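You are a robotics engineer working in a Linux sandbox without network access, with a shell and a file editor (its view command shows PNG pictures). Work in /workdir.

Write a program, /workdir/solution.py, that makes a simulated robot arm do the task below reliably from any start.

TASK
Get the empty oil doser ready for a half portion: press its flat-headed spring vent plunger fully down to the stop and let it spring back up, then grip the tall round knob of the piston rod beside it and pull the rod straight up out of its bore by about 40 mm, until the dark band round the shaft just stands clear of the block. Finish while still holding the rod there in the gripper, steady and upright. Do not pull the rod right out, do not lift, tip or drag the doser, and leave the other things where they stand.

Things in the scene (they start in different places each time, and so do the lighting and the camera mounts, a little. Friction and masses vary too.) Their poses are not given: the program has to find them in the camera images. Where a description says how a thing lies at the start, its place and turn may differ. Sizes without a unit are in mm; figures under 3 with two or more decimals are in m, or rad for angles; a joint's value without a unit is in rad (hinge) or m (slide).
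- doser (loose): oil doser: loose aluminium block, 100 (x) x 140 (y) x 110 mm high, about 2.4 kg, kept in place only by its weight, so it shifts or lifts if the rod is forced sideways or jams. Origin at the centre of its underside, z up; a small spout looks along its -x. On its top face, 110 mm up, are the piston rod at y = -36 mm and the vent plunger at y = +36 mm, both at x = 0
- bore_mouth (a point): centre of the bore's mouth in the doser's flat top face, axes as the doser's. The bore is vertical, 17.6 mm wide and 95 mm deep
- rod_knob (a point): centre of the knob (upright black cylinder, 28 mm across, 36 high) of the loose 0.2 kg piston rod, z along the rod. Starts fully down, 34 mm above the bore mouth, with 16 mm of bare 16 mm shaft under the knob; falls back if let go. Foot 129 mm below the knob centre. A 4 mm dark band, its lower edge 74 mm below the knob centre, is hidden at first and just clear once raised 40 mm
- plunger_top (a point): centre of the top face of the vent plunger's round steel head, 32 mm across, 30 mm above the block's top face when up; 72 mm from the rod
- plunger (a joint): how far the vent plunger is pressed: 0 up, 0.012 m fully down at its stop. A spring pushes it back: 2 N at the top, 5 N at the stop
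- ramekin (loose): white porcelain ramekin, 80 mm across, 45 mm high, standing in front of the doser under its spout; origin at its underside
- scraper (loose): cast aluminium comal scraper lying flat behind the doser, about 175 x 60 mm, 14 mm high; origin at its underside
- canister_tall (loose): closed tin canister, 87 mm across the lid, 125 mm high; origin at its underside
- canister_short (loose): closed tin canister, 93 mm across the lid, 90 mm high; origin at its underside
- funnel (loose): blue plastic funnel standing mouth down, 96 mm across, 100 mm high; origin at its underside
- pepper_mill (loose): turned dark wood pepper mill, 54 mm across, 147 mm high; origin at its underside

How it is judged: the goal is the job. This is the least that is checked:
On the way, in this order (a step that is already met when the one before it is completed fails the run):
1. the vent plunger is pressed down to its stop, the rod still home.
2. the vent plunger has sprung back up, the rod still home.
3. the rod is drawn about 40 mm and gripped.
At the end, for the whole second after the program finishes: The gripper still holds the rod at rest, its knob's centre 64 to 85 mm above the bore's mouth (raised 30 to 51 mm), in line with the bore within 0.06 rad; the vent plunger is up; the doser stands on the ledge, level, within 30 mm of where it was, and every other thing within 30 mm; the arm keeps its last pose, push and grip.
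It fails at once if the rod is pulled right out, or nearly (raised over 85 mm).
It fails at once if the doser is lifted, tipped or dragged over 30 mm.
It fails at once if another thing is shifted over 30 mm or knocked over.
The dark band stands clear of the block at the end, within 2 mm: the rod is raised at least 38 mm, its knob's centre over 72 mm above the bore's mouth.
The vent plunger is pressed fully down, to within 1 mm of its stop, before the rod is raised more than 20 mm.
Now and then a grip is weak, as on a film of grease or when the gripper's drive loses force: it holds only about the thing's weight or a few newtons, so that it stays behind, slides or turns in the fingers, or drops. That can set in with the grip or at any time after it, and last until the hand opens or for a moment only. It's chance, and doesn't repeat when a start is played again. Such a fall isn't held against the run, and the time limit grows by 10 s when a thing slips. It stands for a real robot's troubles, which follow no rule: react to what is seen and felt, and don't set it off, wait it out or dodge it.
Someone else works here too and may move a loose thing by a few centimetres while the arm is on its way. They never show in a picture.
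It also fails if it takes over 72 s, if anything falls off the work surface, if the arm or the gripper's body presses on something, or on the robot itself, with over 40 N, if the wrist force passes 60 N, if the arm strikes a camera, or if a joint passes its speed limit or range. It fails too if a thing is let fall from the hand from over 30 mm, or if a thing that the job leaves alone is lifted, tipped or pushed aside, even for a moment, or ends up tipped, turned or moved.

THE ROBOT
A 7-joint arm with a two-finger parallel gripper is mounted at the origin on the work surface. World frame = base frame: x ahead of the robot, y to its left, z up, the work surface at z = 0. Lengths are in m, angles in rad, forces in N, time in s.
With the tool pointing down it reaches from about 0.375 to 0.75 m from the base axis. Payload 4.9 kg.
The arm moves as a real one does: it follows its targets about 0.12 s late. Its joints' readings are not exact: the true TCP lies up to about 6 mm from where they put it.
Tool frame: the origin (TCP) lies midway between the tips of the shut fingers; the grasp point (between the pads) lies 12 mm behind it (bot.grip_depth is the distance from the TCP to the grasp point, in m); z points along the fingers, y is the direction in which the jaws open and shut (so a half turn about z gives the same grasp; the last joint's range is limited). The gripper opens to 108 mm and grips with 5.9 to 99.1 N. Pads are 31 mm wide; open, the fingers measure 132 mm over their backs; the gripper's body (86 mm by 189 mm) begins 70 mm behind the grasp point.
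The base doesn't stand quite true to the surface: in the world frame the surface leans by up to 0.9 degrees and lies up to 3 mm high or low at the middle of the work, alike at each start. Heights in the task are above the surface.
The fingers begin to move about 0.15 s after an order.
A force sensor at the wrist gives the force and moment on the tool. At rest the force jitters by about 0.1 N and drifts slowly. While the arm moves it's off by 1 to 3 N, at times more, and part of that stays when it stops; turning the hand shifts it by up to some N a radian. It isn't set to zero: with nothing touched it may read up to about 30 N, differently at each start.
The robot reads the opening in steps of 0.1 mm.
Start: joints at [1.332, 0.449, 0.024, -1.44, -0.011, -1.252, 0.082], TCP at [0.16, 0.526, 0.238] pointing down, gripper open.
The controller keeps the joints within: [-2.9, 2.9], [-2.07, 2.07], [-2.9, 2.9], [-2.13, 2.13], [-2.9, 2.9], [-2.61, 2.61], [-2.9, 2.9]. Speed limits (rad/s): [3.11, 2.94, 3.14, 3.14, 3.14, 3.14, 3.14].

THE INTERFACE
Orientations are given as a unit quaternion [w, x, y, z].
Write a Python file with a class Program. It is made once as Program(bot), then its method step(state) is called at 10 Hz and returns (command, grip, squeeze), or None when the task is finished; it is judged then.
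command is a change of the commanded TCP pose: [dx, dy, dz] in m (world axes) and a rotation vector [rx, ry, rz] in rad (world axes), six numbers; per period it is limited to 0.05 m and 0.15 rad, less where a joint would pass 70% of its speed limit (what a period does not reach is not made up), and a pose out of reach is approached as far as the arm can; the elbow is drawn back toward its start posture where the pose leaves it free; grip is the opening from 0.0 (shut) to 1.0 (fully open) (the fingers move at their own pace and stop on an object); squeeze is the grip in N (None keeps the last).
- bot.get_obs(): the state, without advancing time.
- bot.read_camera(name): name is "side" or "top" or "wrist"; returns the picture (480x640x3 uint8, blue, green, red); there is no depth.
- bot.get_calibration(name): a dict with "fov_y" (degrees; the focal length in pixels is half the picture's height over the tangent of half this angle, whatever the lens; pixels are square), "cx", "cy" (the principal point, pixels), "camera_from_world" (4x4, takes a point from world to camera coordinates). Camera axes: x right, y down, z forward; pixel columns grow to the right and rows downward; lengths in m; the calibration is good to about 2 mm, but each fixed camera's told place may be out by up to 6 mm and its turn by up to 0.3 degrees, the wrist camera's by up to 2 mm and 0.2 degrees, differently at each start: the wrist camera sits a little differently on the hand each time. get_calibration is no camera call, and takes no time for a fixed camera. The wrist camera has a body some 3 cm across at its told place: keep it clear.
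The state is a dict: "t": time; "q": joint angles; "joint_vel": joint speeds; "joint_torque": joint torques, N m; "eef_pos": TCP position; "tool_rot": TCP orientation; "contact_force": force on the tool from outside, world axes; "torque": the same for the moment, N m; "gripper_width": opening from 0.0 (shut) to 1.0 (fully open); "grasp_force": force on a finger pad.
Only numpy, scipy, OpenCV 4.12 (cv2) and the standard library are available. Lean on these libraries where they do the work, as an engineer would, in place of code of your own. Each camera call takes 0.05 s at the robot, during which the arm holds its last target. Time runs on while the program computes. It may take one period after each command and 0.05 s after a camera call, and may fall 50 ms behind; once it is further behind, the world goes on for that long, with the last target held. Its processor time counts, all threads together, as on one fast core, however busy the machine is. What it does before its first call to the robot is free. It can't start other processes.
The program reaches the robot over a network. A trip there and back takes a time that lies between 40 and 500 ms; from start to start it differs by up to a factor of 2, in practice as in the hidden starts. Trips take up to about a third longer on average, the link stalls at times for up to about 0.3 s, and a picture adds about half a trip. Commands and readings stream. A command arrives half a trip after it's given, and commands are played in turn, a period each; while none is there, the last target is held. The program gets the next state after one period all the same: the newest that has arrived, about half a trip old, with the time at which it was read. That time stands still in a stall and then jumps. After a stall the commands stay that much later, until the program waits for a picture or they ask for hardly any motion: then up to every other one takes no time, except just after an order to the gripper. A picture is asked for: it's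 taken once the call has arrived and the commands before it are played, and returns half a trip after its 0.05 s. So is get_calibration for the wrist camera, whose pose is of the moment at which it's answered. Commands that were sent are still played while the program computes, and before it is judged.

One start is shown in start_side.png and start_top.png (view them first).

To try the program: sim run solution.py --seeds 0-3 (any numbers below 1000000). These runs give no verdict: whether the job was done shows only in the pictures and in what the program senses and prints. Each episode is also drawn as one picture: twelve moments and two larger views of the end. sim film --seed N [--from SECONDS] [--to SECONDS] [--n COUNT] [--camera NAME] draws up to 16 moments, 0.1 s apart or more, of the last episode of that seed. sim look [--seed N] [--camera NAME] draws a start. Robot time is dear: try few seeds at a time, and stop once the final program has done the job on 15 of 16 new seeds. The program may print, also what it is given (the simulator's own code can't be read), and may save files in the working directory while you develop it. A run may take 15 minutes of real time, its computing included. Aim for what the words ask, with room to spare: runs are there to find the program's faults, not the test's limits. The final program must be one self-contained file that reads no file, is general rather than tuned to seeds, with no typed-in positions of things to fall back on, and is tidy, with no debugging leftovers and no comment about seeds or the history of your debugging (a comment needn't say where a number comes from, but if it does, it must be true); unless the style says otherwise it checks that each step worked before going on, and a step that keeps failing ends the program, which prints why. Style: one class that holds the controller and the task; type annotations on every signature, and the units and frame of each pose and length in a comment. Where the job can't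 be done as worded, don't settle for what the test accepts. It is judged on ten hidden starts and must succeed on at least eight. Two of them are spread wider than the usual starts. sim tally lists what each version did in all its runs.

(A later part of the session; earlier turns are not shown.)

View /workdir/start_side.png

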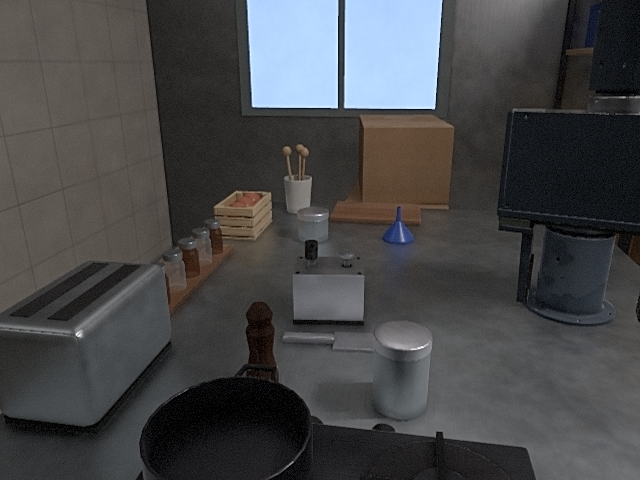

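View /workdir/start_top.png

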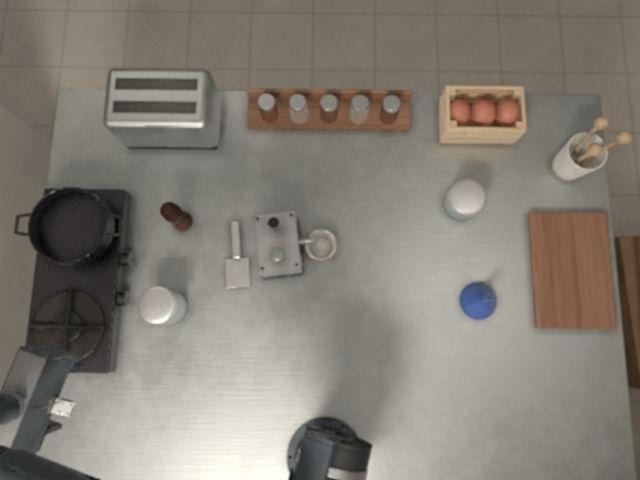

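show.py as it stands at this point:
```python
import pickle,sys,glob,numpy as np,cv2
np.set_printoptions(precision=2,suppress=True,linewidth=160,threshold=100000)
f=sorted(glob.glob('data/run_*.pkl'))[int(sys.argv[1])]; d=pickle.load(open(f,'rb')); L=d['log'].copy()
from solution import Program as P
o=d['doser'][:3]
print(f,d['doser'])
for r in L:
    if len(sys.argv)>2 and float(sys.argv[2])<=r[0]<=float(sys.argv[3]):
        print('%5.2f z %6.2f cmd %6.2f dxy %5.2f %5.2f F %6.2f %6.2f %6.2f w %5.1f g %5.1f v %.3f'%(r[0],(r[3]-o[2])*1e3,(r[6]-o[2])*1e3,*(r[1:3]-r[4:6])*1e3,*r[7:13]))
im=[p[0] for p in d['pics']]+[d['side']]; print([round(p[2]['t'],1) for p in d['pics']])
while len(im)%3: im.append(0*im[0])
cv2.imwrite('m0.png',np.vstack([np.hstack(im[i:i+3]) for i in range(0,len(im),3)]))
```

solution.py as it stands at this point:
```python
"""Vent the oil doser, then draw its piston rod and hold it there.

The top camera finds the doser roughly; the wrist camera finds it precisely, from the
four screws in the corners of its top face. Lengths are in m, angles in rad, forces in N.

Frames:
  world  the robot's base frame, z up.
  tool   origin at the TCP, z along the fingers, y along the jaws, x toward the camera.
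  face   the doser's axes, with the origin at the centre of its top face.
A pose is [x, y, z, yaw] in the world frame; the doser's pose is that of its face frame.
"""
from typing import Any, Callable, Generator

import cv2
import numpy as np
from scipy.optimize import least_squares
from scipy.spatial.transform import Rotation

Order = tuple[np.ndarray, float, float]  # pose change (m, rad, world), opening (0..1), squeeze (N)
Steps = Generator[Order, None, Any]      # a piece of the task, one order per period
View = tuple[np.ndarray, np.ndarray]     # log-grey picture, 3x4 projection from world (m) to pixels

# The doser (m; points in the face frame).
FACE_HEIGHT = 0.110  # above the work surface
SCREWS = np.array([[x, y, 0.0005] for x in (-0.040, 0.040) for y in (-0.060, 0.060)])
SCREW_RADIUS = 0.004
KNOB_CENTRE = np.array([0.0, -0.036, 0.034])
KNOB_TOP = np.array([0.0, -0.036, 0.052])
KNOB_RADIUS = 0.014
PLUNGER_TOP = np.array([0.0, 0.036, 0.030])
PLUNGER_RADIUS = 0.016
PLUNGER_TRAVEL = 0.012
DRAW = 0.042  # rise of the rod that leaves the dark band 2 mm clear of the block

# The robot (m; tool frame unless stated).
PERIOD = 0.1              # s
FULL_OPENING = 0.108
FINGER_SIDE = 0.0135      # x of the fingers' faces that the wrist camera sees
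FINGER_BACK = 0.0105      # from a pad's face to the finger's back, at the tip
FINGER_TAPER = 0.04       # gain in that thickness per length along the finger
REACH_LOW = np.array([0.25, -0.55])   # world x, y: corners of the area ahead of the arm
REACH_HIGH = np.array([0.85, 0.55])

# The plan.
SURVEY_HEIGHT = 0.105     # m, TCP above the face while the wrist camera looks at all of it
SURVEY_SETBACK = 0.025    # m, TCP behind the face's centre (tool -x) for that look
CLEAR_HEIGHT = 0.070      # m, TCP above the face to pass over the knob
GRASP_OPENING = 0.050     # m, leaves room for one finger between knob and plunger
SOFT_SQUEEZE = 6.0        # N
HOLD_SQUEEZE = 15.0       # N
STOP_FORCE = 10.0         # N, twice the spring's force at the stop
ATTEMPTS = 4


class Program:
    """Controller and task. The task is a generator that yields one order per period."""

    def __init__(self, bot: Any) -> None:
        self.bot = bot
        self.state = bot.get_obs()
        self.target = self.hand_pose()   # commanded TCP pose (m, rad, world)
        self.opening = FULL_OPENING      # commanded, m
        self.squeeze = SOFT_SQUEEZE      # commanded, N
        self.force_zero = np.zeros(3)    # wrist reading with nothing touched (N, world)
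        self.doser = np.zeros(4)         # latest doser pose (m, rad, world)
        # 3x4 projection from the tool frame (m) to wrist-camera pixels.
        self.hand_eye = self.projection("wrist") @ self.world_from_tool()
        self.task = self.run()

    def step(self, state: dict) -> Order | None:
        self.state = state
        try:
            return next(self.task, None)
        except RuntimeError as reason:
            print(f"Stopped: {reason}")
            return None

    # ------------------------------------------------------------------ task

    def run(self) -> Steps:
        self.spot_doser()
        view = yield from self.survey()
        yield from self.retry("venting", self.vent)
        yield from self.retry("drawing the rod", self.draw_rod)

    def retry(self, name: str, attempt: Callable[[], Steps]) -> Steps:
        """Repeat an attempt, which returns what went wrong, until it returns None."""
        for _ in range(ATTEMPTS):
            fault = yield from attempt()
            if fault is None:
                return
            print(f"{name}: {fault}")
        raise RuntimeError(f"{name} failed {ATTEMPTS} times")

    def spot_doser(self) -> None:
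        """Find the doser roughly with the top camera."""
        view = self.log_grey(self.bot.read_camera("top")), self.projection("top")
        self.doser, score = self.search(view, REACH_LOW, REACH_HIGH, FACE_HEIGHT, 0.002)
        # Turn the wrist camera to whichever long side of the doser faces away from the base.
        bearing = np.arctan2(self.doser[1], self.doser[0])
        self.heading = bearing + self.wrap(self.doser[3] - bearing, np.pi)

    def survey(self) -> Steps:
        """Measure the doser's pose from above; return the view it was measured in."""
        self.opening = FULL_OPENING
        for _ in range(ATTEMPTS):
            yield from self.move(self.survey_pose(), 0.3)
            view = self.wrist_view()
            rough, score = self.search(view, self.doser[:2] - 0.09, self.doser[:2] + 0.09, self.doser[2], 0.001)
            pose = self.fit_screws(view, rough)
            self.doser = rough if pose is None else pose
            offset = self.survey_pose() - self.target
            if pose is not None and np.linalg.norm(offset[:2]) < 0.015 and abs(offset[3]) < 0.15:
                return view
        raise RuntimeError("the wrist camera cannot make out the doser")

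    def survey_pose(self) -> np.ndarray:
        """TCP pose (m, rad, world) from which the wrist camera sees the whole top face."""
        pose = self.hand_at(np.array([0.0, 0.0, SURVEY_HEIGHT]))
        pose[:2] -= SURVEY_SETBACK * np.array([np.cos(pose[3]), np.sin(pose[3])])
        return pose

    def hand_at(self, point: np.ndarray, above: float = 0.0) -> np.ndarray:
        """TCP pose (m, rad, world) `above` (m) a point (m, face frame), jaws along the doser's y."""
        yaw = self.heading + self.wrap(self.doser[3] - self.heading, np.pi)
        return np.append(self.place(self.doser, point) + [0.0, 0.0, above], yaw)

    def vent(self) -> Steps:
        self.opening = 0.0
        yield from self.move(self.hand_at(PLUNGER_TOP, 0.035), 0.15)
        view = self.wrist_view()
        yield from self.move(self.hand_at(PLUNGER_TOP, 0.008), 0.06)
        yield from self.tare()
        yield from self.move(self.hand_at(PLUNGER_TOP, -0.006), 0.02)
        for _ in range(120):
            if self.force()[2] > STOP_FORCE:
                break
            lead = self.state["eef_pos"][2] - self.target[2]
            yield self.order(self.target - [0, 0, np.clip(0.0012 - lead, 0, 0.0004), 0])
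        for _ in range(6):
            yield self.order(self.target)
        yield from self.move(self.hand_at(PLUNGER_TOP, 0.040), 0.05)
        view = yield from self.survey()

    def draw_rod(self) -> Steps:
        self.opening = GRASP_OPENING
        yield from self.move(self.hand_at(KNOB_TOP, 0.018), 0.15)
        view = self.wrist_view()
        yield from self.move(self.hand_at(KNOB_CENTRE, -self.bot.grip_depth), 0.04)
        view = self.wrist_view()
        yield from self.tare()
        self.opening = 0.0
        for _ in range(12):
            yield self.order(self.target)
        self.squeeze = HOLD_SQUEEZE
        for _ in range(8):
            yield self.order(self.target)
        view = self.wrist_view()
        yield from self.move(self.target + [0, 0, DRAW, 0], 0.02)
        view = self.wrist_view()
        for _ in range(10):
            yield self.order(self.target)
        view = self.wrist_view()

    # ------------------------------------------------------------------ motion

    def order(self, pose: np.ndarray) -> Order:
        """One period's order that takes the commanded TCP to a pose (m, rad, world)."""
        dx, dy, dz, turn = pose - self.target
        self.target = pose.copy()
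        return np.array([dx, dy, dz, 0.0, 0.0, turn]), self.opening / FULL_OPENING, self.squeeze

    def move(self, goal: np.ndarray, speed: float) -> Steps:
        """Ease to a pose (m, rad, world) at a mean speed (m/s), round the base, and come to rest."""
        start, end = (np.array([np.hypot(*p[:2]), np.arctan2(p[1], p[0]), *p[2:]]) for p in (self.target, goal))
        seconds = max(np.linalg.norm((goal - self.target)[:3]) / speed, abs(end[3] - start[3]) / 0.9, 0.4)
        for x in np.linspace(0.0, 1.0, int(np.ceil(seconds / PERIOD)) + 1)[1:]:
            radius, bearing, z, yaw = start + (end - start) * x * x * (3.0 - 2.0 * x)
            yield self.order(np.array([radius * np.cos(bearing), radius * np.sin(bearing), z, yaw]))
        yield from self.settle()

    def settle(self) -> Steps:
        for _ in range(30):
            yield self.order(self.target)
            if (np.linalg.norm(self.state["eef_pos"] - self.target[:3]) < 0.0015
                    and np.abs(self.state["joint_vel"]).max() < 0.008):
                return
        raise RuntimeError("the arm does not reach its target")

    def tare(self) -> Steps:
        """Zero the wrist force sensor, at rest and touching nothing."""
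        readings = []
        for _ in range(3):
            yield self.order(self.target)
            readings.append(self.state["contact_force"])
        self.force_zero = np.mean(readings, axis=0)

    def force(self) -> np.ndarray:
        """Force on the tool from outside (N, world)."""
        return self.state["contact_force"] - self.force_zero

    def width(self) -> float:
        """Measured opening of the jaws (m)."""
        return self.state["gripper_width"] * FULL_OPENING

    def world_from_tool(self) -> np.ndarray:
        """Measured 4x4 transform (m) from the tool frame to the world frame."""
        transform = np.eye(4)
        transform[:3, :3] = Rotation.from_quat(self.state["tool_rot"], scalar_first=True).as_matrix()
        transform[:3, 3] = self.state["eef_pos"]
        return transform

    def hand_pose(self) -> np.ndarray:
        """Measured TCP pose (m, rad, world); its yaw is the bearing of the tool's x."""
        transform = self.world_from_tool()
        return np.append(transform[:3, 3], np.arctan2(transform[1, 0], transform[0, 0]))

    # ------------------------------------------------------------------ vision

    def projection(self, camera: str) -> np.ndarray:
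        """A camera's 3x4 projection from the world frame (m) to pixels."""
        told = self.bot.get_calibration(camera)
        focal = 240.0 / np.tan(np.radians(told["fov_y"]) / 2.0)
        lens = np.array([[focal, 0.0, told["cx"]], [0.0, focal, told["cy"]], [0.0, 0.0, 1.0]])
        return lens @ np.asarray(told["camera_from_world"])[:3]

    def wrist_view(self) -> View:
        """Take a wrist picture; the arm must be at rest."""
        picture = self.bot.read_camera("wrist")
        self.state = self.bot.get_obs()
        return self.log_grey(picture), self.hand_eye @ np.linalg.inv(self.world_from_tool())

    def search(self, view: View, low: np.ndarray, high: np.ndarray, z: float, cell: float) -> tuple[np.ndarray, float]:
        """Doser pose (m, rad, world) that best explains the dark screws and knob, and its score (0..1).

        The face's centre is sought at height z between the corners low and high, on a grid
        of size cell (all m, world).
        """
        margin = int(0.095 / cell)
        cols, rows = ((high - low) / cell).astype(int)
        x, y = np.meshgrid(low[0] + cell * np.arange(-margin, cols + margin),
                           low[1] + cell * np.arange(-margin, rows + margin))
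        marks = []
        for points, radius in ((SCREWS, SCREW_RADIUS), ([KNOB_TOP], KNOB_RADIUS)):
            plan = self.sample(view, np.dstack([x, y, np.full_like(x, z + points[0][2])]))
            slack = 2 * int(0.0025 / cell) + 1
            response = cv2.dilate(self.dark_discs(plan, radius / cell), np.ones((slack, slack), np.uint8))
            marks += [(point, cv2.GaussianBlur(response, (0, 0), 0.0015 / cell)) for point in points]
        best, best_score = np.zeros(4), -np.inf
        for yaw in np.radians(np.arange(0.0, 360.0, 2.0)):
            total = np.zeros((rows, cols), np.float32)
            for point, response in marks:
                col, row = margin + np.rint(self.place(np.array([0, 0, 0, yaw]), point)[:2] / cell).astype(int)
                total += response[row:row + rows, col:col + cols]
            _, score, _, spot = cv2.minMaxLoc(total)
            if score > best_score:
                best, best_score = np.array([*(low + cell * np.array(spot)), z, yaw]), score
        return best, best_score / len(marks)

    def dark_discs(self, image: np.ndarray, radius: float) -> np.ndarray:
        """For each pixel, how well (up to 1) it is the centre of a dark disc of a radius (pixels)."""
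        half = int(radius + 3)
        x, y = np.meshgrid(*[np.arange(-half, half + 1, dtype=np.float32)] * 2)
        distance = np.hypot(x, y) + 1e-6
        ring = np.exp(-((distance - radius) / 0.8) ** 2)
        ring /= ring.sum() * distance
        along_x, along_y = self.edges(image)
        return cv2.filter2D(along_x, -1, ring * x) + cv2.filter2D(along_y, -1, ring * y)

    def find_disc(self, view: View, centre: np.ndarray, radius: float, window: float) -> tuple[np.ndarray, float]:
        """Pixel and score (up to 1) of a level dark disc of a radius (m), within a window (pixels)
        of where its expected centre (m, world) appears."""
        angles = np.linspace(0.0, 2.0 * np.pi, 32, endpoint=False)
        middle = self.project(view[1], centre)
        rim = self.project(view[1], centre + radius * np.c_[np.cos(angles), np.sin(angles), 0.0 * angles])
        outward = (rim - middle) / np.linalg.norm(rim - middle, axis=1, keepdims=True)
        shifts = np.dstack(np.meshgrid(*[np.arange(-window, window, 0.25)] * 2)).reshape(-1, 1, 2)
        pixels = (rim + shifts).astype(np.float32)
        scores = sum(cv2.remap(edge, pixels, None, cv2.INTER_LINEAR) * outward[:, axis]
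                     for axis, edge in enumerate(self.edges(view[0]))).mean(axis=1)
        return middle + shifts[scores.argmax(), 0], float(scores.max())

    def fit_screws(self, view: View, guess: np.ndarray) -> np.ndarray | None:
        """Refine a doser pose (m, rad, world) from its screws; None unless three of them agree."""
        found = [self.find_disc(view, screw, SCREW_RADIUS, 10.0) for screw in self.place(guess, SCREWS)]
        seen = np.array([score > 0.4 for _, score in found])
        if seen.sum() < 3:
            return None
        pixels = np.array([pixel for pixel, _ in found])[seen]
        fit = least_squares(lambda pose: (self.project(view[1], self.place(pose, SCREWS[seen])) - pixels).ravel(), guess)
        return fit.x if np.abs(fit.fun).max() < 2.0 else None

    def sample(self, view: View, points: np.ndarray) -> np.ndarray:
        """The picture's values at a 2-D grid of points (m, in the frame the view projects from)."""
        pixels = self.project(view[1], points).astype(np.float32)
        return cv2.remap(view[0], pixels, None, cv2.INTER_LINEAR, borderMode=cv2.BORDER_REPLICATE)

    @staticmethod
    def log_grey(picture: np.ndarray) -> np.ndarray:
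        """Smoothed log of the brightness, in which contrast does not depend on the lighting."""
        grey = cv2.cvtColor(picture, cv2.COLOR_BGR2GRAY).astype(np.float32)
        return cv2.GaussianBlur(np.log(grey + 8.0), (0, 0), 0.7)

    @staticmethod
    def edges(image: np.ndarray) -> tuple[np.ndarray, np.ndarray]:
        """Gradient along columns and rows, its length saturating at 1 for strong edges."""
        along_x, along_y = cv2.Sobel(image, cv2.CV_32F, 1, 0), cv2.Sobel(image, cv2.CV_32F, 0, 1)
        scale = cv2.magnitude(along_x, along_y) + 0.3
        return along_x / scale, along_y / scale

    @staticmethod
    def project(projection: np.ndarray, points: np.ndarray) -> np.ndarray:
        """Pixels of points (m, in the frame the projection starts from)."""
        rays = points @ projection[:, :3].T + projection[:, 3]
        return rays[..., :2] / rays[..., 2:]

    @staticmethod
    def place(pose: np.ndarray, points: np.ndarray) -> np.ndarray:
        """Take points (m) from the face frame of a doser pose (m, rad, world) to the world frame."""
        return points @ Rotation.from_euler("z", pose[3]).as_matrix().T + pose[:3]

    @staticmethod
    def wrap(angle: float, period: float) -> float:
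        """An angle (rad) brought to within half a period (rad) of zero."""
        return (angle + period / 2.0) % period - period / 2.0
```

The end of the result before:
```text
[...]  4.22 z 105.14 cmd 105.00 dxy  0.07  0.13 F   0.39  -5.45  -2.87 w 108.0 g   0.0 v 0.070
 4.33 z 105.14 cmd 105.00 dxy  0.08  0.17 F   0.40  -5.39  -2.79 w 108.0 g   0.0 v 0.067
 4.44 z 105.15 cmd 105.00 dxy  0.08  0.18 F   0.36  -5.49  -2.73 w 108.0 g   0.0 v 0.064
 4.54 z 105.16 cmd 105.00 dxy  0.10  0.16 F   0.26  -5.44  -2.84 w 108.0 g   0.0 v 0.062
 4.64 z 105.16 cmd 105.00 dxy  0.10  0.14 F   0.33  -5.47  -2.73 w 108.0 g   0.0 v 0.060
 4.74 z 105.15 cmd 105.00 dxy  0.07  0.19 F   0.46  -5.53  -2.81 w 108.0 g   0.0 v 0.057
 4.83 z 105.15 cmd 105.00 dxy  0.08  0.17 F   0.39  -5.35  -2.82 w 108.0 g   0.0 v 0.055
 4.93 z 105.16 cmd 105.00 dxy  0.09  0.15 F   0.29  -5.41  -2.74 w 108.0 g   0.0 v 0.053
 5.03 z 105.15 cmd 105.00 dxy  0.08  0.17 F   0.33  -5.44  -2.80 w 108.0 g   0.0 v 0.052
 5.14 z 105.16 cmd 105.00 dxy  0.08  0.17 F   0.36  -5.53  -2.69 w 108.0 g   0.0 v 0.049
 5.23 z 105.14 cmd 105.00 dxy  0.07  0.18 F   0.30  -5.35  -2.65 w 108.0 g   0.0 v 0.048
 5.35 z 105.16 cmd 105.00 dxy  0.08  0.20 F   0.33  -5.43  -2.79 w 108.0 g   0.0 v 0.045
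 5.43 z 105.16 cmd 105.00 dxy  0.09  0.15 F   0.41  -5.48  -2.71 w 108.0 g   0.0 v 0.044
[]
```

```bash
cd /workdir; python3 - <<'E'
s=open('solution.py').read()
a=s.index("        for _ in range(30):\n            yield self.order(self.target)\n            if (np"); b=s.index('        raise RuntimeError("the arm does not')
s=s[:a]+'''        for _ in range(30):
            time, position = self.state["t"], self.state["eef_pos"]
            yield self.order(self.target)
            if (np.linalg.norm(self.state["eef_pos"] - self.target[:3]) < 0.0015
                    and np.linalg.norm(self.state["eef_pos"] - position) < 0.002 * (self.state["t"] - time)):
                return
'''+s[b:]
open('solution.py','w').write(s)
E
cat solution.py tail.py > dev.py; sim run dev.py --seeds 1; python3 show.py -1 6 40
```

View /workdir/m0.png

```text
seed 1: ran (31.32 s, 0.28 s of it while the program computed)
  peaks (forces smoothed over 0.04 s; joint_speed as a share of its limit): {'wrist_N': 17.3, 'joint_speed': 0.22}
  printed:
    tag 92177587
seed 1 drawn, picture: /workdir/pics/film_6_1.png
1 run
data/run_92177587.pkl [0.63 0.18 0.11 5.85]
 6.03 z  62.00 cmd  37.83 dxy  0.44  0.36 F   0.42  -6.19  -1.48 w   0.5 g   0.0 v 0.116
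 6.12 z  57.65 cmd  37.83 dxy  0.06  0.33 F   0.31  -5.36  -2.57 w   0.5 g   0.0 v 0.086
 6.24 z  50.84 cmd  37.83 dxy  0.38  0.21 F   0.36  -5.11  -1.78 w   0.5 g   0.0 v 0.152
 6.33 z  44.10 cmd  37.83 dxy  0.01  0.10 F   0.18  -5.69  -3.57 w   0.5 g   0.0 v 0.125
 6.43 z  39.14 cmd  37.83 dxy -0.30  0.09 F   0.78  -5.18  -2.89 w   0.5 g   0.0 v 0.061
 6.52 z  37.86 cmd  37.83 dxy -0.18  0.10 F   0.55  -5.91  -2.47 w   0.5 g   0.0 v 0.036
 6.62 z  37.29 cmd  37.83 dxy -0.04  0.10 F   0.65  -5.62  -2.71 w   0.5 g   0.0 v 0.036
 6.70 z  37.24 cmd  37.83 dxy -0.02  0.13 F   0.54  -5.84  -2.52 w   0.5 g   0.0 v 0.035
 6.84 z  37.65 cmd  37.83 dxy  0.05  0.15 F   0.54  -5.50  -2.75 w   0.5 g   0.0 v 0.034
 6.93 z  37.90 cmd  37.83 dxy  0.11  0.19 F   0.52  -5.50  -2.62 w   0.5 g   0.0 v 0.032
 6.98 z  37.92 cmd  37.23 dxy  0.11  0.17 F   0.11  -0.07   0.02 w   0.5 g   0.0 v 0.032
 7.13 z  37.95 cmd  35.64 dxy  0.08  0.14 F   0.12  -0.03   0.23 w   0.5 g   0.0 v 0.030
 7.22 z  37.99 cmd  33.40 dxy  0.08  0.17 F   0.17   0.11   0.20 w   0.5 g   0.0 v 0.029
 7.32 z  37.98 cmd  30.83 dxy  0.09  0.19 F   0.14  -0.18   0.30 w   0.5 g   0.0 v 0.028
 7.42 z  37.69 cmd  28.26 dxy  0.13  0.21 F  -0.09  -0.20   0.23 w   0.5 g   0.0 v 0.025
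 7.54 z  36.71 cmd  26.02 dxy  0.19  0.17 F  -0.42  -0.17   0.31 w   0.5 g   0.0 v 0.035
 7.61 z  35.91 cmd  24.43 dxy  0.26  0.21 F  -0.23  -0.09   0.03 w   0.5 g   0.0 v 0.045
 7.72 z  33.54 cmd  23.83 dxy  0.31  0.25 F   0.12  -0.33   0.56 w   0.5 g   0.0 v 0.052
 7.83 z  30.56 cmd  23.83 dxy  0.18  0.19 F  -0.51   0.39   0.87 w   0.5 g   0.0 v 0.055
 7.92 z  27.77 cmd  23.83 dxy  0.08  0.22 F  -0.32  -0.57   0.34 w   0.5 g   0.0 v 0.047
 8.03 z  25.50 cmd  23.83 dxy  0.03  0.15 F  -0.24  -0.00   0.10 w   0.5 g   0.0 v 0.033
 8.13 z  24.34 cmd  23.83 dxy  0.01  0.18 F  -0.00  -0.06   0.19 w   0.5 g   0.0 v 0.019
 8.22 z  23.98 cmd  23.83 dxy  0.05  0.17 F  -0.18  -0.13   0.29 w   0.5 g   0.0 v 0.019
 8.33 z  23.67 cmd  23.83 dxy  0.03  0.15 F  -0.12  -0.22   0.31 w   0.5 g   0.0 v 0.018
 8.44 z  23.48 cmd  23.43 dxy  0.04  0.13 F  -0.50   0.01   1.98 w   0.5 g   0.9 v 0.017
 8.51 z  23.45 cmd  23.03 dxy  0.05  0.16 F  -0.44  -0.17   1.99 w   0.5 g   0.9 v 0.017
 8.64 z  23.56 cmd  22.63 dxy  0.02  0.13 F  -0.20  -0.16   0.39 w   0.5 g   0.1 v 0.017
 8.73 z  23.61 cmd  22.41 dxy -0.04  0.14 F  -0.14  -0.18   0.18 w   0.5 g   0.0 v 0.015
 8.84 z  23.53 cmd  22.33 dxy  0.03  0.15 F  -0.17  -0.23   0.44 w   0.5 g   0.0 v 0.013
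 8.94 z  23.40 cmd  22.20 dxy  0.06  0.16 F  -0.93  -0.21   2.06 w   0.5 g   0.9 v 0.014
 9.03 z  23.09 cmd  21.89 dxy  0.04  0.14 F  -0.70  -0.40   1.93 w   0.5 g   0.9 v 0.013
 9.12 z  22.83 cmd  21.63 dxy  0.05  0.16 F  -0.82  -0.36   2.18 w   0.5 g   0.9 v 0.013
 9.23 z  22.57 cmd  21.37 dxy  0.07  0.13 F  -0.71  -0.26   2.29 w   0.5 g   1.0 v 0.012
 9.34 z  22.43 cmd  21.23 dxy  0.05  0.14 F  -1.01  -0.38   2.30 w   0.5 g   1.0 v 0.012
 9.43 z  22.24 cmd  21.04 dxy  0.05  0.16 F  -0.90  -0.31   2.30 w   0.5 g   1.0 v 0.011
 9.50 z  22.06 cmd  20.86 dxy  0.06  0.15 F  -0.92  -0.37   2.19 w   0.5 g   1.0 v 0.011
 9.57 z  21.85 cmd  20.65 dxy  0.07  0.15 F  -0.92  -0.28   2.56 w   0.5 g   1.1 v 0.011
 9.72 z  21.52 cmd  20.32 dxy  0.06  0.16 F  -0.85  -0.55   2.47 w   0.5 g   1.1 v 0.010
 9.84 z  21.23 cmd  20.03 dxy  0.05  0.11 F  -1.14  -0.51   2.76 w   0.5 g   1.1 v 0.010
 9.93 z  21.08 cmd  19.88 dxy  0.05  0.13 F  -1.10  -0.38   2.58 w   0.5 g   1.2 v 0.009
10.03 z  20.89 cmd  19.69 dxy  0.09  0.12 F  -1.20  -0.61   2.60 w   0.5 g   1.2 v 0.008
10.12 z  20.67 cmd  19.47 dxy  0.07  0.12 F  -1.22  -0.60   2.89 w   0.5 g   1.2 v 0.009
10.22 z  20.44 cmd  19.24 dxy  0.05  0.12 F  -1.07  -0.81   2.71 w   0.5 g   1.2 v 0.008
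10.29 z  20.30 cmd  19.10 dxy  0.07  0.12 F  -1.02  -0.87   2.75 w   0.5 g   1.3 v 0.008
10.42 z  20.05 cmd  18.85 dxy  0.06  0.12 F  -1.32  -0.75   2.71 w   0.5 g   1.3 v 0.008
10.49 z  19.93 cmd  18.73 dxy  0.07  0.14 F  -1.34  -0.88   2.81 w   0.5 g   1.3 v 0.008
10.59 z  19.73 cmd  18.53 dxy  0.08  0.13 F  -1.41  -0.83   2.85 w   0.5 g   1.3 v 0.007
10.73 z  19.49 cmd  18.29 dxy  0.08  0.10 F  -1.52  -1.01   2.91 w   0.5 g   1.3 v 0.007
10.83 z  19.33 cmd  18.13 dxy  0.07  0.14 F  -1.62  -0.99   2.92 w   0.5 g   1.4 v 0.006
10.93 z  19.16 cmd  17.96 dxy  0.09  0.13 F  -1.65  -1.13   3.03 w   0.5 g   1.4 v 0.007
11.02 z  19.01 cmd  17.81 dxy  0.07  0.13 F  -1.70  -1.10   3.10 w   0.5 g   1.4 v 0.005
11.12 z  18.88 cmd  17.68 dxy  0.08  0.13 F  -1.74  -1.18   3.08 w   0.5 g   1.4 v 0.005
11.22 z  18.70 cmd  17.50 dxy  0.09  0.12 F  -1.95  -1.29   3.05 w   0.5 g   1.4 v 0.006
11.32 z  18.54 cmd  17.34 dxy  0.09  0.13 F  -1.94  -1.37   3.07 w   0.5 g   1.5 v 0.005
11.44 z  18.37 cmd  17.17 dxy  0.08  0.10 F  -2.12  -1.68   3.12 w   0.5 g   1.5 v 0.005
11.52 z  18.25 cmd  17.05 dxy  0.12  0.09 F  -2.05  -1.68   3.26 w   0.5 g   1.5 v 0.005
11.61 z  17.96 cmd  16.76 dxy  0.08  0.16 F  -2.34  -1.53   3.22 w   0.5 g   1.5 v 0.005
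11.73 z  17.65 cmd  16.45 dxy  0.07  0.13 F  -2.15  -1.73   3.12 w   0.5 g   1.6 v 0.004
11.84 z  17.46 cmd  16.26 dxy  0.10  0.10 F  -2.32  -1.90   3.49 w   0.5 g   1.6 v 0.004
11.93 z  17.32 cmd  16.12 dxy  0.08  0.13 F  -2.22  -1.82   3.41 w   0.5 g   1.6 v 0.005
12.03 z  17.11 cmd  15.91 dxy  0.10  0.10 F  -2.10  -2.00   3.40 w   0.5 g   1.6 v 0.005
12.13 z  16.82 cmd  15.62 dxy  0.09  0.15 F  -2.36  -1.95   3.41 w   0.5 g   1.7 v 0.006
12.24 z  16.50 cmd  15.30 dxy  0.09  0.10 F  -2.34  -1.92   3.76 w   0.5 g   1.7 v 0.004
12.33 z  16.37 cmd  15.17 dxy  0.08  0.12 F  -2.29  -2.16   3.73 w   0.5 g   1.7 v 0.004
12.41 z  16.25 cmd  15.05 dxy  0.08  0.12 F  -2.53  -2.11   3.89 w   0.5 g   1.8 v 0.003
12.47 z  16.11 cmd  14.91 dxy  0.08  0.09 F  -2.56  -2.08   3.95 w   0.5 g   1.8 v 0.005
12.58 z  15.80 cmd  14.60 dxy  0.07  0.10 F  -2.44  -1.91   3.94 w   0.5 g   1.8 v 0.007
12.72 z  15.41 cmd  14.21 dxy  0.08  0.12 F  -2.65  -2.12   4.17 w   0.5 g   1.9 v 0.006
12.82 z  15.28 cmd  14.08 dxy  0.08  0.12 F  -2.73  -1.98   4.23 w   0.5 g   1.9 v 0.004
12.93 z  15.16 cmd  13.96 dxy  0.09  0.12 F  -2.62  -2.07   4.25 w   0.5 g   1.9 v 0.004
13.04 z  14.90 cmd  13.70 dxy  0.07  0.13 F  -2.77  -2.28   4.41 w   0.5 g   1.9 v 0.007
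13.13 z  14.59 cmd  13.39 dxy  0.10  0.09 F  -2.66  -2.30   4.55 w   0.5 g   2.0 v 0.007
13.23 z  14.29 cmd  13.09 dxy  0.05  0.10 F  -2.65  -2.44   4.42 w   0.5 g   2.0 v 0.004
13.32 z  14.21 cmd  13.01 dxy  0.07  0.12 F  -2.71  -2.32   4.45 w   0.5 g   2.0 v 0.003
13.43 z  14.04 cmd  12.84 dxy  0.08  0.11 F  -2.70  -2.60   4.35 w   0.5 g   2.0 v 0.003
13.53 z  13.77 cmd  12.57 dxy  0.09  0.09 F  -2.74  -2.54   4.36 w   0.5 g   2.1 v 0.006
13.59 z  13.55 cmd  12.35 dxy  0.08  0.11 F  -2.75  -2.80   4.61 w   0.5 g   2.1 v 0.006
13.73 z  13.22 cmd  12.02 dxy  0.06  0.11 F  -2.80  -2.64   4.54 w   0.5 g   2.1 v 0.004
13.82 z  13.10 cmd  11.90 dxy  0.07  0.11 F  -2.74  -2.70   4.32 w   0.5 g   2.1 v 0.005
13.91 z  12.93 cmd  11.73 dxy  0.07  0.09 F  -2.81  -2.85   4.52 w   0.5 g   2.2 v 0.005
14.04 z  12.63 cmd  11.43 dxy  0.09  0.09 F  -2.87  -2.95   4.74 w   0.5 g   2.2 v 0.005
14.12 z  12.38 cmd  11.18 dxy  0.07  0.06 F  -2.86  -2.85   4.70 w   0.5 g   2.2 v 0.005
14.23 z  12.12 cmd  10.92 dxy  0.05  0.09 F  -2.91  -2.99   4.91 w   0.5 g   2.3 v 0.003
14.30 z  12.04 cmd  10.84 dxy  0.06  0.09 F  -2.96  -3.05   4.77 w   0.5 g   2.3 v 0.003
14.43 z  11.77 cmd  10.57 dxy  0.08  0.06 F  -3.03  -3.20   4.74 w   0.5 g   2.3 v 0.005
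14.53 z  11.51 cmd  10.31 dxy  0.08  0.09 F  -3.35  -3.11   4.80 w   0.5 g   2.3 v 0.006
14.62 z  11.37 cmd  10.17 dxy  0.07  0.06 F  -3.77  -3.19   7.20 w   0.5 g   3.5 v 0.001
14.74 z  11.36 cmd  10.16 dxy  0.09  0.04 F  -4.27  -3.33   8.82 w   0.5 g   4.3 v 0.002
14.84 z  11.33 cmd  10.16 dxy  0.10  0.05 F  -4.64  -3.24  10.57 w   0.5 g   5.1 v 0.002
14.88 z  11.31 cmd  10.16 dxy  0.10  0.04 F  -4.78  -3.25  11.11 w   0.5 g   5.5 v 0.002
15.03 z  11.28 cmd  10.16 dxy  0.12  0.01 F  -5.51  -3.40  13.45 w   0.5 g   6.6 v 0.002
15.14 z  11.23 cmd  10.16 dxy  0.08  0.03 F  -5.73  -3.31  14.23 w   0.5 g   7.0 v 0.002
15.21 z  11.23 cmd  10.16 dxy  0.10  0.02 F  -5.89  -3.39  14.41 w   0.5 g   7.1 v 0.002
15.33 z  11.27 cmd  10.16 dxy  0.11  0.02 F  -6.01  -3.35  14.71 w   0.5 g   7.3 v 0.001
15.43 z  11.25 cmd  11.33 dxy  0.10  0.03 F  -5.99  -3.41  15.10 w   0.5 g   7.4 v 0.002
15.51 z  11.22 cmd  14.58 dxy  0.10  0.04 F  -6.20  -3.28  15.30 w   0.5 g   7.5 v 0.001
15.64 z  11.23 cmd  19.48 dxy  0.14  0.05 F  -6.39  -3.42  15.55 w   0.5 g   7.7 v 0.001
15.70 z  11.25 cmd  25.63 dxy  0.12  0.04 F  -6.39  -3.58  15.65 w   0.5 g   7.8 v 0.002
15.83 z  11.25 cmd  32.60 dxy  0.10  0.01 F  -5.02  -3.08  14.96 w   0.5 g   7.5 v 0.008
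15.93 z  11.90 cmd  39.99 dxy -0.01  0.08 F  -1.31  -2.84   4.38 w   0.5 g   2.3 v 0.047
16.04 z  15.70 cmd  47.38 dxy -0.02  0.11 F  -0.62  -2.84   2.67 w   0.5 g   1.8 v 0.112
16.12 z  20.73 cmd  54.36 dxy  0.05  0.22 F  -0.81  -2.76   1.42 w   0.5 g   1.1 v 0.131
16.18 z  24.14 cmd  60.51 dxy  0.09  0.44 F  -0.94   0.79   0.18 w   0.5 g   0.0 v 0.133
16.32 z  34.47 cmd  65.41 dxy  0.01  1.11 F   0.37   0.34   0.08 w   0.5 g   0.0 v 0.162
16.44 z  44.00 cmd  68.66 dxy  0.09  0.72 F  -0.25   0.07   0.11 w   0.5 g   0.0 v 0.162
16.53 z  50.73 cmd  69.83 dxy  0.18  0.51 F  -0.60   0.00  -0.33 w   0.5 g   0.0 v 0.155
16.63 z  57.32 cmd  69.83 dxy  0.17  0.41 F  -0.07  -0.04  -0.12 w   0.5 g   0.0 v 0.137
16.71 z  61.60 cmd  69.83 dxy  0.20  0.35 F  -0.25  -0.18  -0.07 w   0.5 g   0.0 v 0.119
16.83 z  66.92 cmd  69.83 dxy  0.19  0.26 F   0.03   0.09  -0.41 w   0.5 g   0.0 v 0.072
16.91 z  68.76 cmd  69.83 dxy  0.18  0.27 F   0.13  -0.34  -0.09 w   0.5 g   0.0 v 0.042
17.03 z  69.75 cmd  69.83 dxy  0.09  0.19 F  -0.07  -0.34   0.07 w   0.5 g   0.0 v 0.008
17.13 z  69.78 cmd  75.30 dxy  5.85  3.74 F  -0.32  -0.23  -0.05 w   0.5 g   0.0 v 0.002
17.23 z  69.82 cmd  87.33 dxy 18.81 11.47 F  -0.15  -0.23   0.01 w   0.5 g   0.0 v 0.001
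17.30 z  69.80 cmd  99.36 dxy 31.83 19.10 F  -0.33  -0.07  -0.11 w   0.5 g   0.0 v 0.001
17.44 z  70.02 cmd 104.83 dxy 37.71 22.43 F   0.37  -0.01  -0.27 w   0.5 g   0.0 v 0.028
17.52 z  71.43 cmd 104.83 dxy 35.41 21.38 F   1.26   0.45  -0.88 w   0.5 g   0.0 v 0.172
17.62 z  77.95 cmd 104.83 dxy 26.74 16.69 F  -0.08   0.70  -1.50 w   7.7 g   0.0 v 0.369
17.68 z  84.93 cmd 104.83 dxy 19.93 12.17 F  -0.08  -0.25  -0.56 w  14.8 g   0.0 v 0.405
17.82 z 103.23 cmd 104.83 dxy  5.00  2.42 F  -0.59  -0.31   0.84 w  34.5 g   0.0 v 0.235
17.94 z 107.22 cmd 104.83 dxy  1.26  0.49 F  -0.08  -0.22   0.62 w  50.0 g   0.0 v 0.030
18.02 z 105.92 cmd 104.83 dxy  0.57  0.48 F  -0.05  -0.02  -0.19 w  61.0 g   0.0 v 0.021
18.13 z 104.58 cmd 104.83 dxy  0.16  0.43 F  -0.03  -0.05  -0.01 w  75.4 g   0.0 v 0.009
18.23 z 104.34 cmd 104.83 dxy  0.11  0.29 F  -0.05  -0.40   0.30 w  87.5 g   0.0 v 0.002
18.31 z 104.32 cmd  99.39 dxy -1.34  6.95 F   0.11  -0.46   0.14 w  98.6 g   0.0 v 0.002
18.90 z 104.87 cmd  87.41 dxy -4.17 21.67 F   0.06  -0.50   0.25 w 108.0 g   0.0 v 0.002
19.03 z 104.95 cmd  75.44 dxy -6.65 36.55 F  -0.05  -0.61   0.20 w 108.0 g   0.0 v 0.001
19.12 z 104.33 cmd  70.00 dxy -7.39 42.91 F  -0.42  -0.09   0.13 w 108.0 g   0.0 v 0.078
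19.22 z 100.75 cmd  70.00 dxy -6.13 38.28 F  -0.20   0.99   1.54 w 105.9 g   0.0 v 0.203
19.27 z  95.63 cmd  70.00 dxy -4.75 31.68 F   1.01   0.62   0.83 w  99.8 g   0.0 v 0.262
19.43 z  77.20 cmd  70.00 dxy -1.44  7.66 F   0.20  -1.25  -0.64 w  79.5 g   0.0 v 0.196
19.52 z  71.53 cmd  70.00 dxy -0.48  0.35 F  -0.09  -1.04  -0.86 w  68.4 g   0.0 v 0.090
19.63 z  70.03 cmd  70.00 dxy  0.17 -0.89 F  -0.25  -0.16   0.02 w  53.7 g   0.0 v 0.017
19.73 z  69.97 cmd  70.00 dxy  0.32 -0.51 F  -0.38  -0.12   0.09 w  50.6 g   0.0 v 0.007
19.82 z  69.88 cmd  70.00 dxy  0.18 -0.12 F  -0.11  -0.32   0.06 w  50.1 g   0.0 v 0.005
19.93 z  69.81 cmd  70.00 dxy  0.07  0.09 F  -0.27  -0.35  -0.00 w  50.0 g   0.0 v 0.003
20.02 z  69.89 cmd  69.07 dxy  0.06  0.25 F  -0.26  -0.22  -0.14 w  50.0 g   0.0 v 0.003
20.51 z  70.16 cmd  66.48 dxy  0.01  0.44 F  -0.10  -0.25  -0.12 w  50.0 g   0.0 v 0.001
20.61 z  70.14 cmd  62.58 dxy  0.01  0.42 F  -0.27  -0.30  -0.13 w  50.0 g   0.0 v 0.001
20.71 z  70.03 cmd  57.69 dxy  0.06  0.47 F  -0.10  -0.32   0.06 w  50.0 g   0.0 v 0.014
20.81 z  69.69 cmd  52.13 dxy  0.09  0.51 F  -0.39  -0.53   0.18 w  50.0 g   0.0 v 0.021
20.89 z  68.90 cmd  46.25 dxy  0.27  0.64 F  -0.52  -0.95   0.22 w  50.0 g   0.0 v 0.051
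20.99 z  65.91 cmd  40.37 dxy  0.31  0.74 F  -0.01  -0.06   0.12 w  50.0 g   0.0 v 0.084
21.11 z  60.31 cmd  34.81 dxy  0.22  0.29 F  -0.00   0.02   0.28 w  50.0 g   0.0 v 0.109
21.21 z  54.77 cmd  29.92 dxy  0.13  0.04 F  -0.47  -0.11  -0.20 w  50.0 g   0.0 v 0.123
21.27 z  50.93 cmd  26.02 dxy  0.13  0.03 F   0.02   0.26  -0.23 w  50.0 g   0.0 v 0.127
21.39 z  44.08 cmd  23.43 dxy  0.12  0.02 F  -0.47  -0.37   0.17 w  50.0 g   0.0 v 0.129
21.51 z  37.40 cmd  22.50 dxy  0.06  0.07 F  -0.45  -0.14  -0.66 w  50.0 g   0.0 v 0.119
21.55 z  35.20 cmd  22.50 dxy  0.05  0.09 F  -0.41   0.16   0.29 w  50.0 g   0.0 v 0.114
21.70 z  28.25 cmd  22.50 dxy  0.02  0.11 F  -0.12  -0.30   0.45 w  50.0 g   0.0 v 0.085
21.81 z  24.82 cmd  22.50 dxy  0.00  0.16 F  -0.01  -0.07   0.43 w  50.0 g   0.0 v 0.053
21.91 z  23.18 cmd  22.50 dxy  0.01  0.16 F  -0.51  -0.42   0.04 w  50.0 g   0.0 v 0.021
22.01 z  22.78 cmd  22.50 dxy  0.10  0.18 F  -0.21  -0.20  -0.03 w  50.0 g   0.0 v 0.005
22.11 z  22.80 cmd  22.50 dxy  0.16  0.15 F  -0.20  -0.15   0.01 w  50.0 g   0.0 v 0.002
22.60 z  22.74 cmd  22.50 dxy  0.11  0.18 F  -0.28  -0.14   0.22 w  50.0 g   0.0 v 0.001
22.70 z  22.75 cmd  22.50 dxy  0.10  0.17 F  -0.31  -0.34   0.22 w  50.0 g   0.0 v 0.001
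22.81 z  22.67 cmd  22.50 dxy  0.09  0.17 F   0.13   0.05  -0.01 w  50.0 g   0.0 v 0.002
22.90 z  22.65 cmd  22.50 dxy  0.10  0.16 F   0.13   0.03   0.00 w  50.0 g   0.0 v 0.001
22.97 z  22.64 cmd  22.50 dxy  0.09  0.17 F   0.01   0.05  -0.06 w  50.0 g   0.0 v 0.001
23.07 z  22.63 cmd  22.50 dxy  0.07  0.14 F   0.06   0.23   0.14 w  50.0 g   0.0 v 0.001
23.22 z  22.63 cmd  22.50 dxy  0.06  0.17 F   0.18  -0.08  -0.02 w  49.1 g   0.0 v 0.001
23.29 z  22.62 cmd  22.50 dxy  0.04  0.18 F   0.15  -0.03   0.06 w  41.8 g   0.0 v 0.001
23.42 z  22.67 cmd  22.50 dxy  0.06  0.19 F  -0.39   0.10   0.66 w  28.1 g   6.0 v 0.007
23.50 z  22.66 cmd  22.50 dxy  0.07  0.12 F  -0.11  -0.13   0.37 w  28.1 g   6.0 v 0.001
23.57 z  22.65 cmd  22.50 dxy  0.07  0.12 F  -0.09  -0.12   0.36 w  28.1 g   6.0 v 0.001
23.70 z  22.60 cmd  22.50 dxy  0.04  0.09 F  -0.06  -0.27  -0.32 w  28.0 g   6.0 v 0.001
23.81 z  22.63 cmd  22.50 dxy  0.07  0.07 F  -0.00  -0.35  -0.16 w  28.0 g   6.0 v 0.001
23.90 z  22.64 cmd  22.50 dxy  0.07  0.08 F   0.01  -0.39  -0.19 w  28.0 g   6.0 v 0.001
24.00 z  22.65 cmd  22.50 dxy  0.05  0.11 F   0.01  -0.21  -0.25 w  28.0 g   6.0 v 0.001
24.11 z  22.62 cmd  22.50 dxy  0.07  0.14 F  -0.05  -0.32   0.41 w  28.0 g   6.0 v 0.001
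24.20 z  22.65 cmd  22.50 dxy  0.04  0.20 F  -0.06  -0.36   0.54 w  28.0 g   6.0 v 0.001
24.31 z  22.63 cmd  22.50 dxy  0.04  0.12 F  -0.08  -0.49   0.42 w  27.8 g   9.3 v 0.002
24.42 z  22.64 cmd  22.50 dxy  0.08  0.06 F  -0.11  -0.35   0.17 w  27.8 g   9.3 v 0.001
24.51 z  22.60 cmd  22.50 dxy  0.03  0.08 F  -0.05  -0.34   0.15 w  27.8 g   9.3 v 0.001
24.61 z  22.62 cmd  22.50 dxy  0.04  0.10 F   0.00  -0.46   0.23 w  27.8 g   9.3 v 0.001
24.71 z  22.62 cmd  22.50 dxy  0.03  0.14 F  -0.15  -0.47   0.13 w  27.8 g   9.3 v 0.001
24.78 z  22.63 cmd  22.75 dxy  0.04  0.10 F  -0.09  -0.28   0.21 w  27.8 g   9.3 v 0.001
25.24 z  22.58 cmd  23.48 dxy  0.01  0.10 F  -0.05  -0.47   0.84 w  27.8 g   9.3 v 0.001
25.32 z  22.59 cmd  24.63 dxy  0.01  0.11 F   0.07  -0.49   0.79 w  27.8 g   9.3 v 0.001
25.48 z  22.59 cmd  26.16 dxy  0.03  0.09 F  -0.05  -0.32   0.82 w  27.8 g   9.3 v 0.001
25.57 z  22.62 cmd  28.02 dxy  0.06  0.10 F  -0.08  -0.44  -0.64 w  27.8 g   9.3 v 0.005
25.67 z  22.85 cmd  30.17 dxy -0.12  0.07 F   0.07  -0.45  -0.93 w  27.8 g   9.3 v 0.021
25.77 z  23.61 cmd  32.55 dxy -0.22 -0.04 F  -0.12  -0.15  -1.03 w  27.8 g   9.3 v 0.030
25.88 z  25.29 cmd  35.12 dxy -0.09 -0.05 F   0.36  -0.03  -0.91 w  27.8 g   9.3 v 0.032
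25.97 z  27.18 cmd  37.84 dxy  0.01 -0.05 F   0.20  -0.28  -0.82 w  27.8 g   9.3 v 0.040
26.07 z  29.44 cmd  40.64 dxy  0.04  0.22 F   0.72  -0.51  -0.76 w  27.8 g   9.3 v 0.046
26.18 z  32.01 cmd  43.50 dxy  0.03  0.54 F   0.13  -0.07  -1.26 w  27.8 g   9.3 v 0.054
26.23 z  33.50 cmd  46.36 dxy  0.02  0.64 F   0.49  -0.21  -1.27 w  27.7 g   9.3 v 0.053
26.38 z  37.48 cmd  49.16 dxy  0.06  0.56 F  -0.14   0.05  -1.12 w  27.6 g   9.3 v 0.059
26.46 z  39.55 cmd  51.88 dxy  0.07  0.46 F   0.12   0.33  -1.15 w  27.5 g   9.3 v 0.062
26.55 z  42.14 cmd  54.45 dxy  0.06  0.40 F  -0.10  -0.29  -1.23 w  27.2 g   9.3 v 0.064
26.68 z  46.35 cmd  56.83 dxy  0.03 -0.45 F  -1.11  -0.48   2.70 w  12.0 g   1.1 v 0.070
26.76 z  48.52 cmd  58.98 dxy  0.49 -0.07 F   0.18  -0.07  -0.02 w   2.1 g   0.0 v 0.058
26.80 z  49.40 cmd  60.84 dxy  0.27  0.05 F  -0.27  -0.28  -0.08 w   0.9 g   0.0 v 0.066
26.96 z  53.29 cmd  62.37 dxy  0.06  0.24 F  -0.10   0.17  -0.11 w   0.5 g   0.0 v 0.058
27.06 z  55.74 cmd  63.52 dxy  0.10  0.23 F   0.04   0.50   0.10 w   0.5 g   0.0 v 0.041
27.14 z  57.17 cmd  64.25 dxy  0.12  0.20 F   0.21  -0.18  -0.36 w   0.5 g   0.0 v 0.041
27.27 z  59.56 cmd  64.50 dxy  0.02  0.23 F   0.40   0.14  -0.35 w   0.5 g   0.0 v 0.042
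27.38 z  61.39 cmd  64.50 dxy  0.07  0.27 F  -0.05   0.17  -0.17 w   0.5 g   0.0 v 0.036
27.48 z  62.81 cmd  64.50 dxy  0.05  0.33 F  -0.01   0.07  -0.37 w   0.5 g   0.0 v 0.028
27.54 z  63.53 cmd  64.50 dxy  0.05  0.33 F   0.39  -0.04  -0.21 w   0.5 g   0.0 v 0.020
27.67 z  64.37 cmd  64.50 dxy  0.04  0.33 F   0.17  -0.11  -0.08 w   0.5 g   0.0 v 0.009
27.77 z  64.56 cmd  64.50 dxy  0.01  0.33 F   0.05   0.03  -0.16 w   0.5 g   0.0 v 0.003
28.30 z  64.57 cmd  64.50 dxy  0.05  0.18 F   0.26   0.10  -0.23 w   0.5 g   0.0 v 0.001
28.40 z  64.57 cmd  64.50 dxy  0.05  0.18 F   0.28   0.09  -0.33 w   0.5 g   0.0 v 0.001
28.48 z  64.61 cmd  64.50 dxy  0.07  0.16 F   0.17   0.01  -0.19 w   0.5 g   0.0 v 0.001
28.60 z  64.60 cmd  64.50 dxy  0.08  0.17 F   0.25  -0.05  -0.16 w   0.5 g   0.0 v 0.001
28.69 z  64.60 cmd  64.50 dxy  0.06  0.17 F   0.17  -0.05  -0.28 w   0.5 g   0.0 v 0.002
28.77 z  64.61 cmd  64.50 dxy  0.07  0.21 F   0.33   0.04  -0.26 w   0.5 g   0.0 v 0.002
28.90 z  64.67 cmd  64.50 dxy  0.08  0.20 F   0.25   0.17  -0.31 w   0.5 g   0.0 v 0.001
28.98 z  64.67 cmd  64.50 dxy  0.07  0.18 F   0.28   0.11  -0.34 w   0.5 g   0.0 v 0.001
29.08 z  64.69 cmd  64.50 dxy  0.09  0.18 F   0.32   0.08  -0.28 w   0.5 g   0.0 v 0.001
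29.19 z  64.68 cmd  64.50 dxy  0.11  0.15 F   0.28   0.17  -0.43 w   0.5 g   0.0 v 0.000
[3.8, 5.6, 18.7, 20.4, 22.5, 25.2, 28.2, 29.6]
```

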